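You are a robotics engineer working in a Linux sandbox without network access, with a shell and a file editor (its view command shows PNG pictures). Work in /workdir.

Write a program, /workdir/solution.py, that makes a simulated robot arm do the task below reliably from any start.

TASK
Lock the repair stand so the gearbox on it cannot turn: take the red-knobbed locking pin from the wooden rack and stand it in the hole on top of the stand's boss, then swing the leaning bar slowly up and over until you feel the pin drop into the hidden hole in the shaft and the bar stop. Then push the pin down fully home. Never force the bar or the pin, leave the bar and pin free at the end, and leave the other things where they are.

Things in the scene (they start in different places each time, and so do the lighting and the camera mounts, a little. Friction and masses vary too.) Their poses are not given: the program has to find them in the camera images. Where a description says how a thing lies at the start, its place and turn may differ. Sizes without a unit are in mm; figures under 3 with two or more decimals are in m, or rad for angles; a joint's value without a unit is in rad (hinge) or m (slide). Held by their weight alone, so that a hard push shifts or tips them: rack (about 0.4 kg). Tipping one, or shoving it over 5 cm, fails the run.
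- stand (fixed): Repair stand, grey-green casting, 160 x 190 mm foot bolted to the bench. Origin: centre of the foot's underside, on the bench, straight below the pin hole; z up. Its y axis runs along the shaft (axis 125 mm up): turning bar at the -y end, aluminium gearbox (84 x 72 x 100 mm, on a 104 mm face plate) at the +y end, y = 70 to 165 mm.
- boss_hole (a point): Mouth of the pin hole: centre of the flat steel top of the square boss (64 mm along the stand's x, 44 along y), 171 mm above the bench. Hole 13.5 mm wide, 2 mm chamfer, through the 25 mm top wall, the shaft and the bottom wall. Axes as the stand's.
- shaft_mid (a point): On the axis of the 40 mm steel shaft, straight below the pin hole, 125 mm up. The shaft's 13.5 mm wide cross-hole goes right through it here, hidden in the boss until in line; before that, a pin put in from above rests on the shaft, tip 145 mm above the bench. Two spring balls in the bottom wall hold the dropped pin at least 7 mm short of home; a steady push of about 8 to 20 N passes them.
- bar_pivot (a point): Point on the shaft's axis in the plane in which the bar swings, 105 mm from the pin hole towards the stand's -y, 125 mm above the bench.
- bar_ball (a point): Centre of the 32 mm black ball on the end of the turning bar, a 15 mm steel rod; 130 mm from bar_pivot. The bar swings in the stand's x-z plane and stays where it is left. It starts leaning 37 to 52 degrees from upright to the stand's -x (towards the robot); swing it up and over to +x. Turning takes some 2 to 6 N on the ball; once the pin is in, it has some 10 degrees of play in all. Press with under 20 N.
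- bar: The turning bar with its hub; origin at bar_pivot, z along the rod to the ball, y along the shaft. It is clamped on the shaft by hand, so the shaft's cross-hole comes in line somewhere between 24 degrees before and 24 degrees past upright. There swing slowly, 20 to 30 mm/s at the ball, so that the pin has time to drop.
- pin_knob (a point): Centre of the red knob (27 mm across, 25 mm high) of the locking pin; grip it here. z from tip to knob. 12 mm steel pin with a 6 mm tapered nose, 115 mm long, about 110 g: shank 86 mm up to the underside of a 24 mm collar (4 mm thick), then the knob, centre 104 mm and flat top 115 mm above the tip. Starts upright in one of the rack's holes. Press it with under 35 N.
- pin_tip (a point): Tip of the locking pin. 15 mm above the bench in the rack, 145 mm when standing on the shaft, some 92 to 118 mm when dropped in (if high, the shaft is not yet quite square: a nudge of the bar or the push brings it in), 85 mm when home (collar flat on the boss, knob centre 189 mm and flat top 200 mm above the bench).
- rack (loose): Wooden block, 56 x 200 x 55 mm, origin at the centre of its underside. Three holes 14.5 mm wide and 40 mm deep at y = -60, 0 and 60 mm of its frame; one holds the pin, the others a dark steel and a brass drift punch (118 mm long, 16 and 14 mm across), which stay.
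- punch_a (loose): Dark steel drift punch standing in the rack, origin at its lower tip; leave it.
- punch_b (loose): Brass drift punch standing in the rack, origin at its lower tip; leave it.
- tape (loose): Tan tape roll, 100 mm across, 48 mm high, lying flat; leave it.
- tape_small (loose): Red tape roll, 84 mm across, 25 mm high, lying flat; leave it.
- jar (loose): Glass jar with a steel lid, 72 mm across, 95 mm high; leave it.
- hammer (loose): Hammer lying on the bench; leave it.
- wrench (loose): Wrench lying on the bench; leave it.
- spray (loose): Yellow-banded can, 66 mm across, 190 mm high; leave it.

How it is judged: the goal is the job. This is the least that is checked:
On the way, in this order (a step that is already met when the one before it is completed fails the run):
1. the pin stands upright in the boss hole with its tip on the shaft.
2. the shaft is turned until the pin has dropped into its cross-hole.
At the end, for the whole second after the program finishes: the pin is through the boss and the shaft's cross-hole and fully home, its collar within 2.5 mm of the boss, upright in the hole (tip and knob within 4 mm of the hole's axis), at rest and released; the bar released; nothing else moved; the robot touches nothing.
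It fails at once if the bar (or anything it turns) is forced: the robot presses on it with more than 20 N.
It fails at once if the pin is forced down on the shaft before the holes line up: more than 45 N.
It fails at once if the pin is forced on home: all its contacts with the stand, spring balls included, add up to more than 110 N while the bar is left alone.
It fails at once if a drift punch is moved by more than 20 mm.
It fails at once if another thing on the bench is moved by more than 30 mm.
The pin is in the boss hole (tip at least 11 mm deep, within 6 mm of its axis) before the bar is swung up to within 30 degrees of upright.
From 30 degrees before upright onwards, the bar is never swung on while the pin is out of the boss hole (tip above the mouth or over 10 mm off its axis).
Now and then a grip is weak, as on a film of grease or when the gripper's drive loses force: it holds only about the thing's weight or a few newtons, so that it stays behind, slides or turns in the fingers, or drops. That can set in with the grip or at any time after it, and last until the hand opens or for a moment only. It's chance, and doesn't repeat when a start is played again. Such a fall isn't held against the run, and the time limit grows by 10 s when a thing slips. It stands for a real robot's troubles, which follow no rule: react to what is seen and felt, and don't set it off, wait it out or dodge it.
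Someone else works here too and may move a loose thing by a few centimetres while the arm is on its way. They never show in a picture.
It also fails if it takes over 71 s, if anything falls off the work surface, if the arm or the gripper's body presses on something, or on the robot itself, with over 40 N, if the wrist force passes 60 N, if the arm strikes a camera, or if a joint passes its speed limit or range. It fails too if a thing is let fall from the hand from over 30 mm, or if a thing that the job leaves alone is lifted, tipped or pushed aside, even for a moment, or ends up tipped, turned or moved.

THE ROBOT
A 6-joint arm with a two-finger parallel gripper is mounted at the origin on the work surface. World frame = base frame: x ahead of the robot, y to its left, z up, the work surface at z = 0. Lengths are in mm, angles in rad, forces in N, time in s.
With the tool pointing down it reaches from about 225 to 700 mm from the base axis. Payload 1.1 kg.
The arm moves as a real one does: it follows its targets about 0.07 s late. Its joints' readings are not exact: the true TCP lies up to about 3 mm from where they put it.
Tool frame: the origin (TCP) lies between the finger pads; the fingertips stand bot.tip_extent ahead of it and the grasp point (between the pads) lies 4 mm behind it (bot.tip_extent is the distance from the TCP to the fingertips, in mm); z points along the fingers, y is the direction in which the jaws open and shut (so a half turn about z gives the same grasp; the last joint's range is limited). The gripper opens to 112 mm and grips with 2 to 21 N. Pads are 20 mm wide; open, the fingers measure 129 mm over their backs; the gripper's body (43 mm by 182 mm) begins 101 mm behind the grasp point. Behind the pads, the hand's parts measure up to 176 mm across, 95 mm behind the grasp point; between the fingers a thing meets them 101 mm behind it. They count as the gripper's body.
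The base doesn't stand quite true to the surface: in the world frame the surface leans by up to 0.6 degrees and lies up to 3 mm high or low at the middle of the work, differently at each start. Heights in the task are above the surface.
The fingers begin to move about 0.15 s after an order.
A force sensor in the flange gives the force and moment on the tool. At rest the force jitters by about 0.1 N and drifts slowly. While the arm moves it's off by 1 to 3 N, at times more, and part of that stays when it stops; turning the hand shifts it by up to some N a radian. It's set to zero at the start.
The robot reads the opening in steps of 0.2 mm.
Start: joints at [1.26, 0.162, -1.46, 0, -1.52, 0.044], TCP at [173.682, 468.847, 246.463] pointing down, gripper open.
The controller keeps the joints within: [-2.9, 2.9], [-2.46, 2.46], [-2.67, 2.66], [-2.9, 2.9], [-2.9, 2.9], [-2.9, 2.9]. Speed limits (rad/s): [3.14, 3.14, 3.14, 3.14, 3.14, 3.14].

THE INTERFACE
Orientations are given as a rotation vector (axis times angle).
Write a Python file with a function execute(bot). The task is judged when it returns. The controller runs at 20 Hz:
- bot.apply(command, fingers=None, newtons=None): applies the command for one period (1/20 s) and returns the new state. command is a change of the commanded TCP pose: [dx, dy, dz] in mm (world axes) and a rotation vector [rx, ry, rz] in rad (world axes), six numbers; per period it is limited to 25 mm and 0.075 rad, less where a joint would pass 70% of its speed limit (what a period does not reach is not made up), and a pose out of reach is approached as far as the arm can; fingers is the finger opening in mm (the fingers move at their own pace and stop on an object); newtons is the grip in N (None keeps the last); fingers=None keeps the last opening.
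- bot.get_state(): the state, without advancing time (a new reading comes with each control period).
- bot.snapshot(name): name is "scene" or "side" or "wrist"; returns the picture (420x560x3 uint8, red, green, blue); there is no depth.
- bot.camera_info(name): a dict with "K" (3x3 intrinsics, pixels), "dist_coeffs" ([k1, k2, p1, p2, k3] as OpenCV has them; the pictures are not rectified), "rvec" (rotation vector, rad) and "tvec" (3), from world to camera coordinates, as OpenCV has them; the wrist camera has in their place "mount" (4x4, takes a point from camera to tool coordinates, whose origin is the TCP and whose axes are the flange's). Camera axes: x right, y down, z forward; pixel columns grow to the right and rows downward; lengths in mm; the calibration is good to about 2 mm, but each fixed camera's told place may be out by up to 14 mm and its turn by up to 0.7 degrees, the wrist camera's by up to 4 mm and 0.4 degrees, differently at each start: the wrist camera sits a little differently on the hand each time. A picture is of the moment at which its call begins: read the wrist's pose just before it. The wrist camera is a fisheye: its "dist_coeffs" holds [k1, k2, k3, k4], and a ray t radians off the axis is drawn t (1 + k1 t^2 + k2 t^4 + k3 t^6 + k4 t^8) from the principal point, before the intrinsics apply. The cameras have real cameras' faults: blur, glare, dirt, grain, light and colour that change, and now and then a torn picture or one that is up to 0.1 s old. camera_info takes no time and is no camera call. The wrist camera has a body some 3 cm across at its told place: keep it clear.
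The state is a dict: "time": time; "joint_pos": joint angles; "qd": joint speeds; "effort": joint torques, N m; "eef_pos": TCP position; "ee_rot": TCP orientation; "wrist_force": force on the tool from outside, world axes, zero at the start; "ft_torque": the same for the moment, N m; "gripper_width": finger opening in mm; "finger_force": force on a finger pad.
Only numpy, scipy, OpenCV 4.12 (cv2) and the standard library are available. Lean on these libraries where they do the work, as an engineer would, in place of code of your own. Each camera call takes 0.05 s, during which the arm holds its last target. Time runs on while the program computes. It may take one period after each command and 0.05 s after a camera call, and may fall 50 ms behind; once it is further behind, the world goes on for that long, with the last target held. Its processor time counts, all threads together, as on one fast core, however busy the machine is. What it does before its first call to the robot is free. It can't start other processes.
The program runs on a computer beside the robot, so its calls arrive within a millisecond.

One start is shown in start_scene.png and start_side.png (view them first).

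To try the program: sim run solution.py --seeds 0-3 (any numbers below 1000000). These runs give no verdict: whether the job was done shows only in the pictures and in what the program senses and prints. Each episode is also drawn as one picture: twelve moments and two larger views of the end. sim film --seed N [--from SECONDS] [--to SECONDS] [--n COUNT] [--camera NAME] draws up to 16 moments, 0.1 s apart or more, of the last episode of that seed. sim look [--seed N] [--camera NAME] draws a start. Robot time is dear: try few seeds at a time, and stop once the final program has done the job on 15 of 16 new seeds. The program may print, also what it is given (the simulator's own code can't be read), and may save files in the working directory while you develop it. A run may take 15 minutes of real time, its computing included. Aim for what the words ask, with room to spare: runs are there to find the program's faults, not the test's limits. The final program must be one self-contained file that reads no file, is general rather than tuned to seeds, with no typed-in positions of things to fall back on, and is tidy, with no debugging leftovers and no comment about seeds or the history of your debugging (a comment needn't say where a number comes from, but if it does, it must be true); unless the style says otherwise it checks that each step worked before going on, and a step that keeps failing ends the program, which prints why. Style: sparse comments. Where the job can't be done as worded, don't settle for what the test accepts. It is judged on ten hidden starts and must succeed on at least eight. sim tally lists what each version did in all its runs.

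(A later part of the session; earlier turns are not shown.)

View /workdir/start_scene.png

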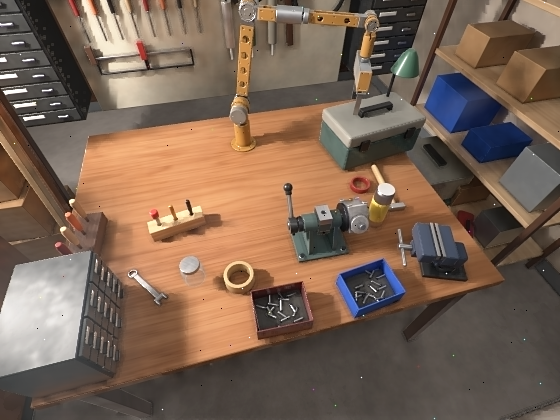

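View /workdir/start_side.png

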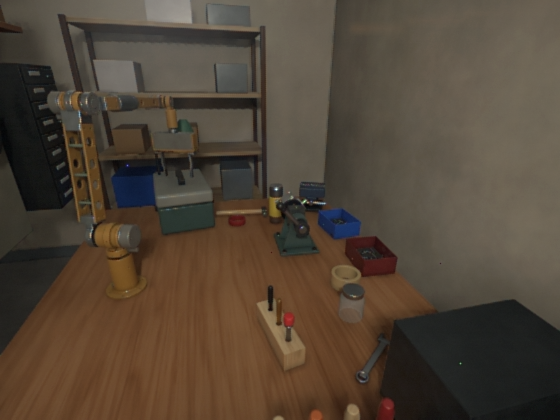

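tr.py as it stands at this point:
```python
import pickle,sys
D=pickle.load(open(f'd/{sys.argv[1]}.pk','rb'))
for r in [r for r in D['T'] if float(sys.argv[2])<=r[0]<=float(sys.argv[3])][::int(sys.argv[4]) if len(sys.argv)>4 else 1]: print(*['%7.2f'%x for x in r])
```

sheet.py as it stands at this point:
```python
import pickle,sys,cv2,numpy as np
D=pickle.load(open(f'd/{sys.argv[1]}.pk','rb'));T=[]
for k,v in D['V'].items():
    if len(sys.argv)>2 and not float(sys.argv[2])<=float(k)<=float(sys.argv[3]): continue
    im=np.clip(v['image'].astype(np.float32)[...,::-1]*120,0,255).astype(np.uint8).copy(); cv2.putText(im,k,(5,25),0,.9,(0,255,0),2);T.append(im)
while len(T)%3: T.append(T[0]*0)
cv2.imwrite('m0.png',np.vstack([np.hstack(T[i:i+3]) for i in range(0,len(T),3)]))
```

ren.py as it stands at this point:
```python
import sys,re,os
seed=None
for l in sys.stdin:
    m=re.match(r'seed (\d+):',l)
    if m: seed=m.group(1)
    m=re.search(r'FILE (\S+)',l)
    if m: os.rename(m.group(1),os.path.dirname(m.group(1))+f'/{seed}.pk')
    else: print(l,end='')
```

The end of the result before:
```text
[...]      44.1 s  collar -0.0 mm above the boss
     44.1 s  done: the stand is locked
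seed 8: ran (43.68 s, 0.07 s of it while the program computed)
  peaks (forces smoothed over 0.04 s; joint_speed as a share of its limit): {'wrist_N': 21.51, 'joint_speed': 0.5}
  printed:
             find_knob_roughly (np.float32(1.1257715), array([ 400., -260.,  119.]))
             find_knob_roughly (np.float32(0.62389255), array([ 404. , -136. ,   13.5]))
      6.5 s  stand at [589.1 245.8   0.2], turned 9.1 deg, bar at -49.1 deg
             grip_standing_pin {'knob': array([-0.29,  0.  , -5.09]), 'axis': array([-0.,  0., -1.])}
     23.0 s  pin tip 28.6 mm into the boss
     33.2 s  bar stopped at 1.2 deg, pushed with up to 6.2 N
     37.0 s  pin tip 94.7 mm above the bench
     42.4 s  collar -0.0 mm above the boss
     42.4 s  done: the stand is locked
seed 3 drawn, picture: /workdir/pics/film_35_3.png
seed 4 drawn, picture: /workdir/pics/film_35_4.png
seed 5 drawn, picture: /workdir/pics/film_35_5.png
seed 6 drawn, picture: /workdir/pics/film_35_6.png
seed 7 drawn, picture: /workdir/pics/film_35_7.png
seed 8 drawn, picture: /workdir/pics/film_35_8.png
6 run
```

```bash
cd /workdir; python3 tr.py 4 36 42 3; python3 sheet.py 6 8 23; cp m0.png m1.png; cat > drop.py <<'E'

_st=Arm.step; DR={'t':None,'done':False}
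def st(self,*a,**k):
    if self.holds_knob() and self.state['finger_force']>5 and DR['t'] is None: DR['t']=self.state['time']+1.0+(abs(self.p[0]*7.3)%4)
    if DR['t'] and not DR['done'] and self.state['time']>DR['t']:
        DR['done']=True; DR['c']=self.state['time']+.35; print('DROP',self.state['time'],self.p); k['fingers']=34
    if DR.get('c') and self.state['time']>DR['c']: DR['c']=None; k['fingers']=0
    _st(self,*a,**k)
Arm.step=st
E
cat solution.py dev.py drop.py > p6.py; sim run p6.py --seeds 9-12 | python3 ren.py
```

View /workdir/m1.png

```text
  36.04  602.13   46.08  233.46    0.27   -0.02    1.57    0.95   -0.27    0.27    0.49   -0.00   -1.57   -1.20
  36.19  602.13   46.08  227.46    0.28   -0.01    1.64    0.72    0.21    0.08    0.49   -0.00   -1.55   -1.20
  36.34  602.13   46.08  221.46    0.28   -0.01    1.88    0.14    0.29    0.18    0.49   -0.00   -1.54   -1.20
  36.49  602.12   46.08  216.76    0.48    0.27    3.52   -1.28   -0.25    6.01    0.49   -0.00   -1.53   -1.20
  36.64  601.57   45.93  214.66    1.06    0.74    5.12   -1.84   -0.19    7.43    0.49   -0.00   -1.53   -1.20
  36.79  601.01   45.81  212.56    1.61    0.86    6.25   -1.53   -0.17    8.51    0.49   -0.00   -1.52   -1.20
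  36.94  600.57   45.74  210.46    2.04    0.94    7.45   -1.35   -0.05    9.50    0.49   -0.00   -1.51   -1.20
  37.09  600.21   45.68  208.36    2.34    1.02    7.98   -0.61   -0.44    7.71    0.49   -0.00   -1.51   -1.20
  37.24  600.17   45.65  206.26    2.08    0.69    5.10    0.17    0.07    3.75    0.49   -0.00   -1.50   -1.20
  37.39  600.17   45.65  204.16    2.04    0.69    6.79    0.43    0.13    9.01    0.49   -0.00   -1.50   -1.20
  37.54  600.07   45.64  202.06    2.19    0.74    8.80   -1.47    0.39   13.38    0.49   -0.00   -1.50   -1.20
  37.69  599.39   45.68  199.96    2.93    1.06   10.87   -1.87   -0.68   15.66    0.49   -0.01   -1.49   -1.20
  37.84  598.59   45.52  197.86    3.71    1.23   12.94   -2.42   -0.40   17.69    0.49   -0.01   -1.49   -1.20
  37.99  597.70   45.33  195.76    4.56    1.44   15.01   -2.57   -0.57   19.30    0.49   -0.01   -1.48   -1.20
  38.14  596.61   45.11  193.66    5.63    1.67   17.13   -3.21   -0.51   20.27    0.49   -0.01   -1.48   -1.20
  38.29  595.23   44.79  191.56    7.00    1.97   19.24   -3.36   -0.43   21.38    0.49   -0.01   -1.47   -1.20
  38.44  594.05   44.55  189.46    8.08    2.21   21.34   -2.11   -0.52   21.45    0.49   -0.01   -1.46   -1.20
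  38.59  593.27   44.37  187.36    8.82    2.39   23.44   -1.85   -0.63   23.27    0.49   -0.01   -1.46   -1.20
  38.74  592.47   44.16  186.16    9.60    2.59   24.63   -2.30   -0.01   23.94    0.49   -0.01   -1.45   -1.20
  38.89  591.60   44.06  184.96   10.43    2.69   25.83   -2.44   -0.19   24.48    0.49   -0.01   -1.45   -1.20
  39.04  590.79   43.92  183.76   11.21    2.84   27.02   -1.93   -0.08   25.69    0.49   -0.01   -1.45   -1.20
  39.19  590.21   43.88  182.56   11.76    2.87   28.21   -1.70   -0.16   27.02    0.49   -0.01   -1.44   -1.20
  39.34  589.57   43.85  181.36   12.37    2.89   29.39   -1.79    0.28   27.74    0.49   -0.01   -1.44   -1.20
  39.49  589.37   43.86  180.96   12.56    2.89   29.80   -2.08    0.35   28.32    0.49   -0.01   -1.44   -1.20
  39.64  589.37   43.86  180.96   12.56    2.88   29.80   -1.63    0.21   28.08    0.49   -0.01   -1.44   -1.20
  39.79  590.67   44.16  184.89   11.23    2.58   25.91   -0.76    0.21   25.29    0.49   -0.01   -1.44   -1.20
  39.94  595.64   45.30  199.86    6.32    1.45   11.04    0.11    0.40   17.14    0.49   -0.01   -1.46   -1.20
  40.09  600.62   46.44  214.83    0.26   -0.09   -3.66    1.52    0.18    0.19    0.49   -0.00   -1.50   -1.20
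  40.24  602.03   46.41  218.76   -1.43    0.87   -3.38    0.79   -0.42   -0.38    0.49   -0.00   -1.53   -1.20
  40.39  602.13   46.08  218.76   -0.60    2.95   -2.61    0.51   -0.15   -0.21    3.40   -0.00   -1.53   -1.20
  40.54  602.13   46.08  218.76   -1.28    0.99   -1.82    0.45   -0.19   -0.26   21.63   -0.00   -1.53   -1.20
  40.69  602.13   46.08  218.76   -0.74   -0.56   -1.34    0.57    0.53   -0.02   40.58   -0.00   -1.53   -1.20
  40.84  602.13   46.08  218.76   -0.49   -1.86   -1.14    0.37    0.18   -0.08   43.74   -0.00   -1.53   -1.20
  40.99  602.13   46.08  216.26   -0.43   -2.08    1.41    0.01    0.04   -0.29   43.98   -0.00   -1.53   -1.20
  41.14  602.13   46.08  208.76    2.80   -1.73    4.45    0.03    0.63   -0.11   43.98   -0.00   -1.51   -1.20
  41.29  602.13   46.08  201.26    0.77   -1.69    3.32    0.89   -0.23    0.47   43.98   -0.00   -1.50   -1.20
  41.44  602.13   46.08  193.76    0.15   -0.89    2.58    0.45   -0.32   -0.10   43.98   -0.00   -1.48   -1.20
  41.59  602.13   46.08  188.46   -0.05   -0.31    0.21    0.17   -0.02   -0.09   43.98   -0.00   -1.47   -1.20
  41.74  602.13   46.08  185.46    0.19   -0.01    0.47    0.40    0.58    0.65   43.98   -0.00   -1.46   -1.20
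  41.89  602.13   46.08  182.46    0.26    0.07    0.49    0.48   -0.25    0.88   43.98   -0.00   -1.45   -1.20
seed 9: ran (60.63 s, 0.08 s of it while the program computed)
  peaks (forces smoothed over 0.04 s; joint_speed as a share of its limit): {'wrist_N': 21.95, 'joint_speed': 0.43}
  printed:
             find_knob_roughly (np.float32(1.212564), array([ 492., -212.,  119.]))
             find_knob_roughly (np.float32(0.6371261), array([516. , -84. ,  13.5]))
      5.6 s  stand at [530.9 199.4   0.5], turned 8.9 deg, bar at -46.3 deg
             grip_standing_pin {'knob': array([-0.22,  0.  , -4.76]), 'axis': array([ 0.,  0., -1.])}
    DROP 14.5333 [459.14 -75.15 367.91]
     15.5 s  the pin is neither in the hand nor in the boss: looking for it
             find_knob_roughly (np.float32(0.6463227), array([372., 180., 119.]))
             find_knob_roughly (np.float32(1.4772067), array([384. , 176. ,  13.5]))
             find_lying_pin (array([391.17, 166.1 ,  13.5 ]), np.float64(-1.2740903539558606))
             find_lying_pin (array([390.61, 166.69,  13.5 ]), np.float64(-1.2740903539558606))
             grip_lying_pin {'knob': array([-1.32,  0.  , -2.34]), 'axis': array([-0.82,  0.  , -0.57])}
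     36.8 s  pin tip 29.8 mm into the boss
     50.1 s  bar stopped at 26.9 deg, pushed with up to 5.9 N
     54.1 s  pin tip 93.3 mm above the bench
     59.3 s  collar -0.1 mm above the boss
     59.3 s  done: the stand is locked
seed 10: ran (68.14 s, 0.14 s of it while the program computed)
  peaks (forces smoothed over 0.04 s; joint_speed as a share of its limit): {'wrist_N': 21.97, 'joint_speed': 0.48}
  printed:
             find_knob_roughly (np.float32(1.2058427), array([ 544., -160.,  119.]))
             find_knob_roughly (np.float32(0.68370014), array([592. , -12. ,  13.5]))
      6.8 s  stand at [621.8 102.3  -0.7], turned -12.1 deg, bar at -42.8 deg
             grip_standing_pin {'knob': array([-0.23,  0.  , -5.15]), 'axis': array([-0.,  0., -1.])}
    DROP 18.2417 [610.32  48.72 299.1 ]
     18.7 s  the pin is neither in the hand nor in the boss: looking for it
             find_knob_roughly (np.float32(0.8820597), array([504.,  92., 119.]))
             find_knob_roughly (np.float32(1.6028947), array([444. , 100. ,  13.5]))
             find_lying_pin (array([446.44,  86.09,  13.5 ]), np.float64(-0.22689280275926318))
             find_lying_pin (array([445.99,  86.31,  13.5 ]), np.float64(-0.22689280275926318))
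             grip_lying_pin {'knob': array([ 0.04,  0.  , -1.59]), 'axis': array([-0.82,  0.  , -0.57])}
     35.9 s  pin tip -0.8 mm into the boss
     38.0 s  pin tip -1.1 mm into the boss
     40.2 s  pin tip -0.3 mm into the boss
     41.7 s  pin tip -1.0 mm into the boss
     43.9 s  pin tip -1.0 mm into the boss
     45.6 s  pin tip -1.1 mm into the boss
     49.0 s  pin tip 20.9 mm into the boss
     57.8 s  bar stopped at -10.5 deg, pushed with up to 6.9 N
     61.6 s  pin tip 97.4 mm above the bench
     66.8 s  collar -0.2 mm above the boss
     66.8 s  done: the stand is locked
seed 11: ran (61.08 s, 0.13 s of it while the program computed)
  peaks (forces smoothed over 0.04 s; joint_speed as a share of its limit): {'wrist_N': 21.34, 'joint_speed': 0.42}
  printed:
             find_knob_roughly (np.float32(1.0997752), array([ 336., -400.,  119.]))
             find_knob_roughly (np.float32(0.5486667), array([ 356. , -292. ,   13.5]))
      6.4 s  stand at [563.2 221.2  -2.2], turned -17.2 deg, bar at -38.3 deg
             grip_standing_pin {'knob': array([-0.11,  0.  , -5.07]), 'axis': array([-0.,  0., -1.])}
    DROP 15.0833 [ 333.17 -399.77  222.92]
     18.3 s  the pin is neither in the hand nor in the boss: looking for it
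             find_knob_roughly (np.float32(1.1289371), array([ 336., -404.,  119.]))
             find_knob_roughly (np.float32(0.60193276), array([ 356. , -292. ,   13.5]))
             grip_standing_pin {'knob': array([-0.13,  0.  , -5.05]), 'axis': array([-0.,  0., -1.])}
     38.1 s  pin tip 25.9 mm into the boss
     50.5 s  bar stopped at 27.4 deg, pushed with up to 5.2 N
     54.4 s  pin tip 94.2 mm above the bench
     59.8 s  collar 0.0 mm above the boss
     59.8 s  done: the stand is locked
seed 12: ran (62.33 s, 0.13 s of it while the program computed)
  peaks (forces smoothed over 0.04 s; joint_speed as a share of its limit): {'wrist_N': 5.31, 'joint_speed': 0.59}
  printed:
             find_knob_roughly (np.float32(0.99295354), array([ 412., -236.,  119.]))
             find_knob_roughly (np.float32(0.6644869), array([428. , -96. ,  13.5]))
      6.7 s  stand at [536.8 102.9   0.8], turned -11.3 deg, bar at -41.8 deg
             grip_standing_pin {'knob': array([-0.17,  0.  , -5.1 ]), 'axis': array([-0.,  0., -1.])}
    DROP 16.8333 [461.25 110.25 314.91]
     18.3 s  the pin is neither in the hand nor in the boss: looking for it
             find_knob_roughly (np.float32(0.81417453), array([400., 180., 119.]))
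             find_knob_roughly (np.float32(1.4822428), array([376. , 200. ,  13.5]))
             find_lying_pin (array([382.93, 196.51,  13.5 ]), np.float64(-0.36651914291880977))
             find_lying_pin (array([382.32, 196.48,  13.5 ]), np.float64(-0.3839724354387528))
             grip_lying_pin {'knob': array([ 0.6 ,  0.  , -1.39]), 'axis': array([-0.82,  0.  , -0.57])}
     37.8 s  pin tip 1.5 mm into the boss
     40.0 s  pin tip 1.5 mm into the boss
     42.3 s  pin tip 1.7 mm into the boss
     44.5 s  pin tip 1.5 mm into the boss
     46.8 s  pin tip 1.5 mm into the boss
     49.1 s  pin tip 1.5 mm into the boss
     51.4 s  pin tip 1.9 mm into the boss
     53.7 s  pin tip 1.5 mm into the boss
     56.1 s  pin tip 1.5 mm into the boss
     58.4 s  pin tip 1.6 mm into the boss
     60.8 s  pin tip 2.1 mm into the boss
     61.0 s  giving up: the pin doesn't find the hole in the boss
seed 9 drawn, picture: /workdir/pics/film_39_9.png
seed 10 drawn, picture: /workdir/pics/film_39_10.png
seed 11 drawn, picture: /workdir/pics/film_39_11.png
seed 12 drawn, picture: /workdir/pics/film_39_12.png
4 run
```

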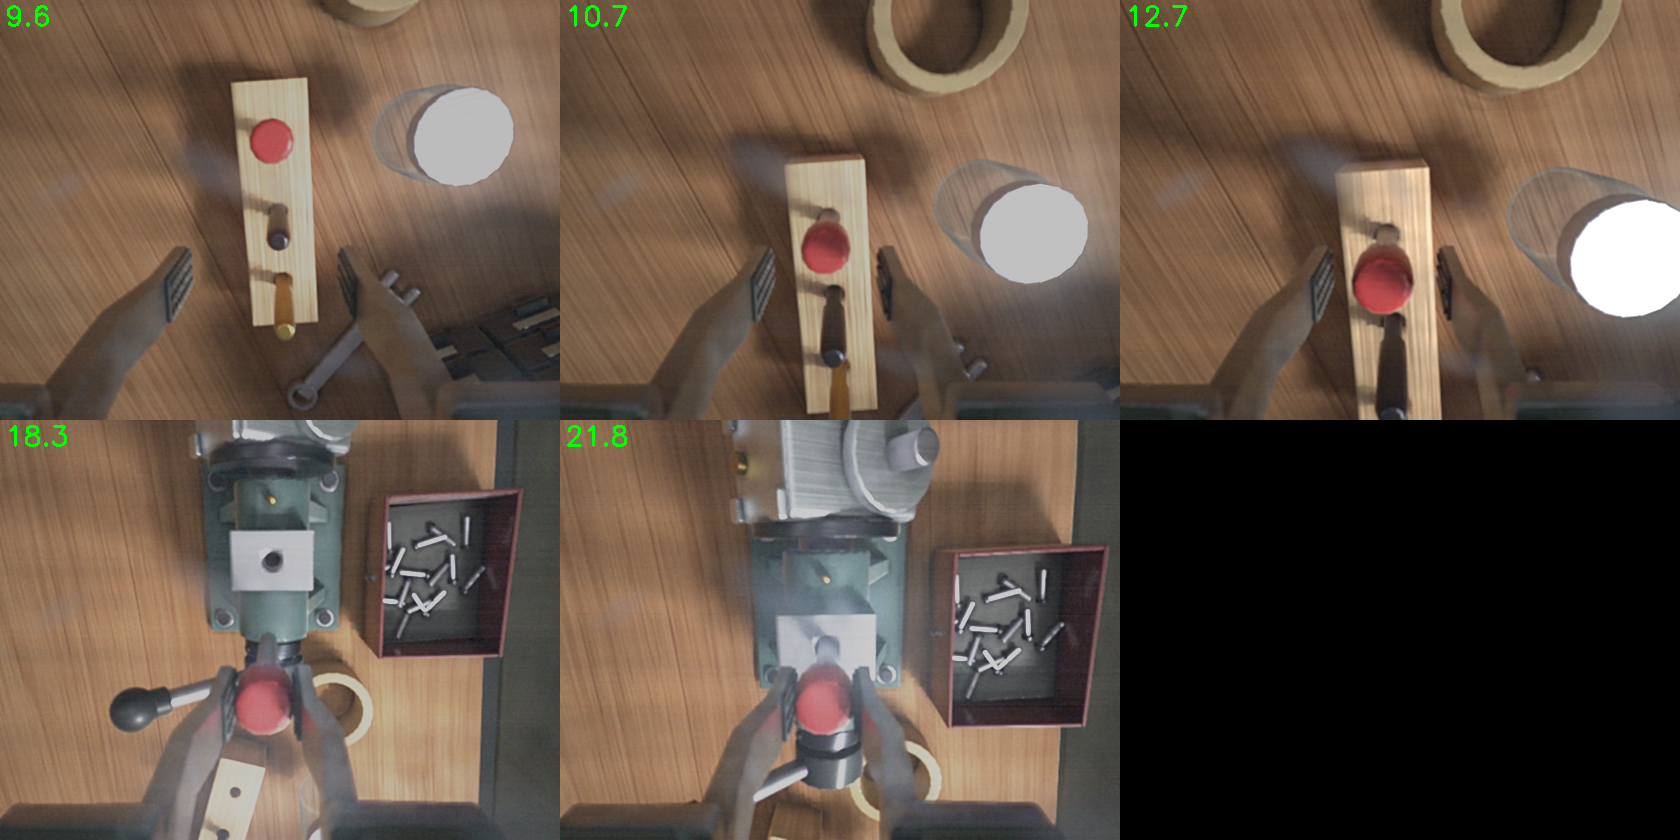

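```bash
cd /workdir; python3 sheet.py 12 18.25 43; cp m0.png m1.png;  python3 sheet.py 10 18.65 49;python3 tr.py 12 24 33 3
```

View /workdir/m1.png

View /workdir/m0.png

```text
  24.03  346.84  216.13  118.64   -4.27    2.90    7.66    0.01    1.82   -0.08   50.30   -0.17   -1.14    1.18
  24.18  358.55  209.67   98.77   -4.33    3.01    8.88    0.26    1.02    0.82   50.06   -0.29   -1.04    1.29
  24.33  369.45  203.65   80.26   -3.78    2.80    8.50    0.24    0.57    0.54   50.06   -0.43   -0.95    1.42
  24.48  377.96  198.96   65.83   -2.71    2.20    6.50    0.69    1.86   -0.16   50.06   -0.56   -0.89    1.56
  24.63  382.45  196.48   58.20   -0.57    2.81    3.13    0.52    1.21    0.29   50.06   -0.66   -0.84    1.66
  24.78  382.78  196.30   57.63    0.66    2.10    0.69    0.35    1.99    0.21   50.06   -0.69   -0.83    1.69
  24.93  382.78  196.30   57.63    0.59    1.41    0.24    0.57    1.55   -0.17   50.06   -0.69   -0.83    1.70
  25.13  382.78  196.30   57.63   -0.46   -0.57   -0.89    0.46    1.68    0.06   50.06   -0.69   -0.83    1.70
  25.28  382.78  196.30   55.13   -0.44   -0.83    1.49    0.23    1.33    0.41   50.06   -0.69   -0.83    1.70
  25.43  382.78  196.30   47.63   -0.70   -0.63    2.38    0.23    0.79    0.20   50.06   -0.70   -0.82    1.71
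  25.58  382.78  196.30   40.13   -0.85   -0.58    2.15    1.02    1.46    1.10   50.06   -0.72   -0.80    1.73
  25.73  382.78  196.30   32.63   -0.75   -0.72    2.09    0.49    1.40   -0.10   50.06   -0.73   -0.78    1.75
  25.88  382.78  196.30   25.63   -0.68   -0.87    1.62    0.28    1.49    0.12   50.06   -0.75   -0.77    1.77
  26.03  382.78  196.30   22.63   -0.65   -1.01    0.22    0.26    1.39    0.28   50.06   -0.76   -0.76    1.79
  26.18  382.78  196.30   19.63   -0.53   -0.93    0.38    0.77    1.46    0.68   50.06   -0.76   -0.75    1.79
  26.33  382.78  196.30   16.63   -0.53   -0.94    0.39    0.16    1.41    0.71   50.06   -0.77   -0.74    1.80
  26.48  382.78  196.30   13.63   -0.56   -0.95    0.36    0.67    1.27    0.26   50.06   -0.78   -0.74    1.81
  26.63  382.78  196.30   10.63   -0.51   -0.98    0.45   -0.41    1.37    3.21   50.06   -0.79   -0.73    1.82
  26.78  382.27  195.32   12.09   -0.05    0.06   -0.98    0.18    1.11    2.69   50.06   -0.79   -0.73    1.82
  26.93  382.27  195.32   12.09   -0.08   -0.09   -0.99    0.32    1.39    2.60   47.14   -0.79   -0.73    1.82
  27.08  382.27  195.32   12.09   -0.28   -0.39   -0.95    0.72    2.02    2.08   28.92   -0.79   -0.73    1.82
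  27.23  382.27  195.32   12.09   -0.40   -0.44   -0.94    1.35    2.01    1.47   26.49   -0.79   -0.73    1.82
  27.38  382.27  195.32   15.73   -1.35   -1.30   -4.38    1.30    2.02   -0.95   26.49   -0.78   -0.73    1.82
  27.53  382.27  195.32   32.40   -3.65   -6.06  -12.57   -0.50    1.73   -2.99   26.49   -0.75   -0.76    1.78
  27.68  382.27  195.32   57.85   -3.24   -6.12  -15.64   -0.09    1.17   -1.97   26.49   -0.71   -0.81    1.72
  27.83  382.27  195.32   86.81   -2.98   -5.88  -16.58   -0.86    0.84   -2.27   26.49   -0.66   -0.88    1.65
  27.98  382.27  195.32  114.01   -2.76   -5.58  -15.36   -0.14    0.64   -1.22   26.49   -0.62   -0.94    1.59
  28.13  382.27  195.32  134.19   -2.59   -5.32  -11.95    1.09    1.39   -1.83   26.49   -0.60   -1.00    1.55
  28.28  382.27  195.32  142.09   -2.28   -5.26   -5.05    0.90    0.24   -0.80   26.49   -0.59   -1.03    1.53
  28.43  382.48  194.60  144.78   -2.07   -3.00   -3.53    0.53    1.09   -1.51   26.49   -0.58   -1.04    1.51
  28.58  383.07  192.57  152.40   -2.18   -1.13   -4.41    0.97    0.74   -2.01   26.49   -0.57   -1.08    1.44
  28.73  384.00  189.42  164.20   -2.44   -0.24   -5.89   -0.05    1.93   -2.21   26.49   -0.55   -1.14    1.32
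  28.88  385.19  185.34  179.49   -1.49    2.01   -7.24    0.50    2.32   -1.91   26.49   -0.53   -1.22    1.17
  29.03  386.60  180.53  197.52   -1.60    2.49   -8.20   -0.23    0.99   -0.23   26.49   -0.51   -1.32    0.99
  29.18  388.17  175.17  217.60   -1.39    2.61   -8.94   -0.27   -0.03   -1.88   26.49   -0.50   -1.43    0.79
  29.33  389.84  169.46  239.00   -1.23    2.76   -9.43    0.18    0.68   -2.36   26.49   -0.50   -1.54    0.58
  29.48  391.55  163.59  260.99   -1.54    3.20  -10.10   -1.09    0.05   -1.34   26.49   -0.50   -1.66    0.37
  29.63  393.26  157.76  282.87   -1.30    3.16  -10.03   -0.18   -0.60   -2.55   26.49   -0.51   -1.78    0.15
  29.78  394.91  152.14  303.90   -1.07    2.99   -9.73    0.13    0.17   -0.93   26.49   -0.53   -1.88   -0.07
  29.93  396.43  146.95  323.38   -0.84    2.73   -9.15    0.53   -1.36   -1.58   26.49   -0.56   -1.98   -0.27
  30.08  397.77  142.36  340.58   -0.63    2.35   -8.25   -0.76    1.04   -2.06   26.49   -0.59   -2.07   -0.46
  30.23  398.88  138.57  354.79   -0.42    1.90   -7.04   -0.50    0.30   -2.10   26.49   -0.62   -2.13   -0.63
  30.38  399.70  135.77  365.27   -0.22    1.38   -5.53   -1.20   -0.76   -0.76   26.49   -0.65   -2.19   -0.76
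  30.53  400.17  134.16  371.33   -0.04    0.81   -3.71   -0.97   -0.35   -1.30   26.49   -0.67   -2.22   -0.84
  30.68  401.22  133.47  371.67   -1.09    0.35   -0.61   -0.47    0.50   -0.50   26.49   -0.68   -2.23   -0.88
  30.83  413.10  128.95  360.80   -7.37    4.31    4.80   -1.47    2.68   -0.70   26.49   -0.68   -2.22   -0.88
  30.98  431.97  121.79  343.55   -8.65    3.59    6.04   -1.48    0.32   -1.11   26.49   -0.69   -2.18   -0.88
  31.13  449.44  115.15  327.57   -6.63    0.60    4.26   -0.43    0.46   -0.03   26.49   -0.70   -2.14   -0.88
  31.28  457.13  112.23  320.54   -1.72   -2.51   -0.25    0.16    0.41   -0.74   26.49   -0.70   -2.12   -0.89
  31.43  465.23  104.58  318.77   -5.26    4.13    0.25   -1.16   -0.20    0.51   26.49   -0.71   -2.11   -0.90
  31.58  484.13   86.74  314.64   -8.98    8.81    1.29   -2.12   -0.31    0.88   26.49   -0.73   -2.09   -0.92
  31.73  505.73   66.36  309.92   -9.06    7.72    1.06    0.48    0.04   -0.42   26.49   -0.75   -2.06   -0.96
  31.88  521.94   51.06  306.37   -5.71    1.47    0.27   -0.07   -0.72    0.01   26.49   -0.77   -2.03   -0.99
  32.03  525.74   47.48  305.54   -0.81   -2.73   -1.08   -0.12   -0.31   -0.51   26.49   -0.78   -2.02   -1.01
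  32.18  525.74   47.48  305.54   -0.46   -2.17   -0.93   -0.51    0.07   -0.68   26.49   -0.78   -2.01   -1.01
  32.33  525.74   47.48  305.54   -0.51   -1.43   -0.93   -0.48   -0.35   -0.67   26.49   -0.78   -2.01   -1.01
  32.48  525.74   47.48  305.54   -0.55   -1.00   -0.92   -0.49   -0.36   -0.85   26.49   -0.78   -2.01   -1.01
  32.63  525.74   47.48  305.54   -0.52   -0.84   -0.92   -0.62    0.10   -0.80   26.49   -0.78   -2.01   -1.01
  32.93  525.96   48.57  305.54   -0.73   -1.85   -0.90   -0.62   -0.54   -0.70   26.49   -0.78   -2.01   -1.01
```

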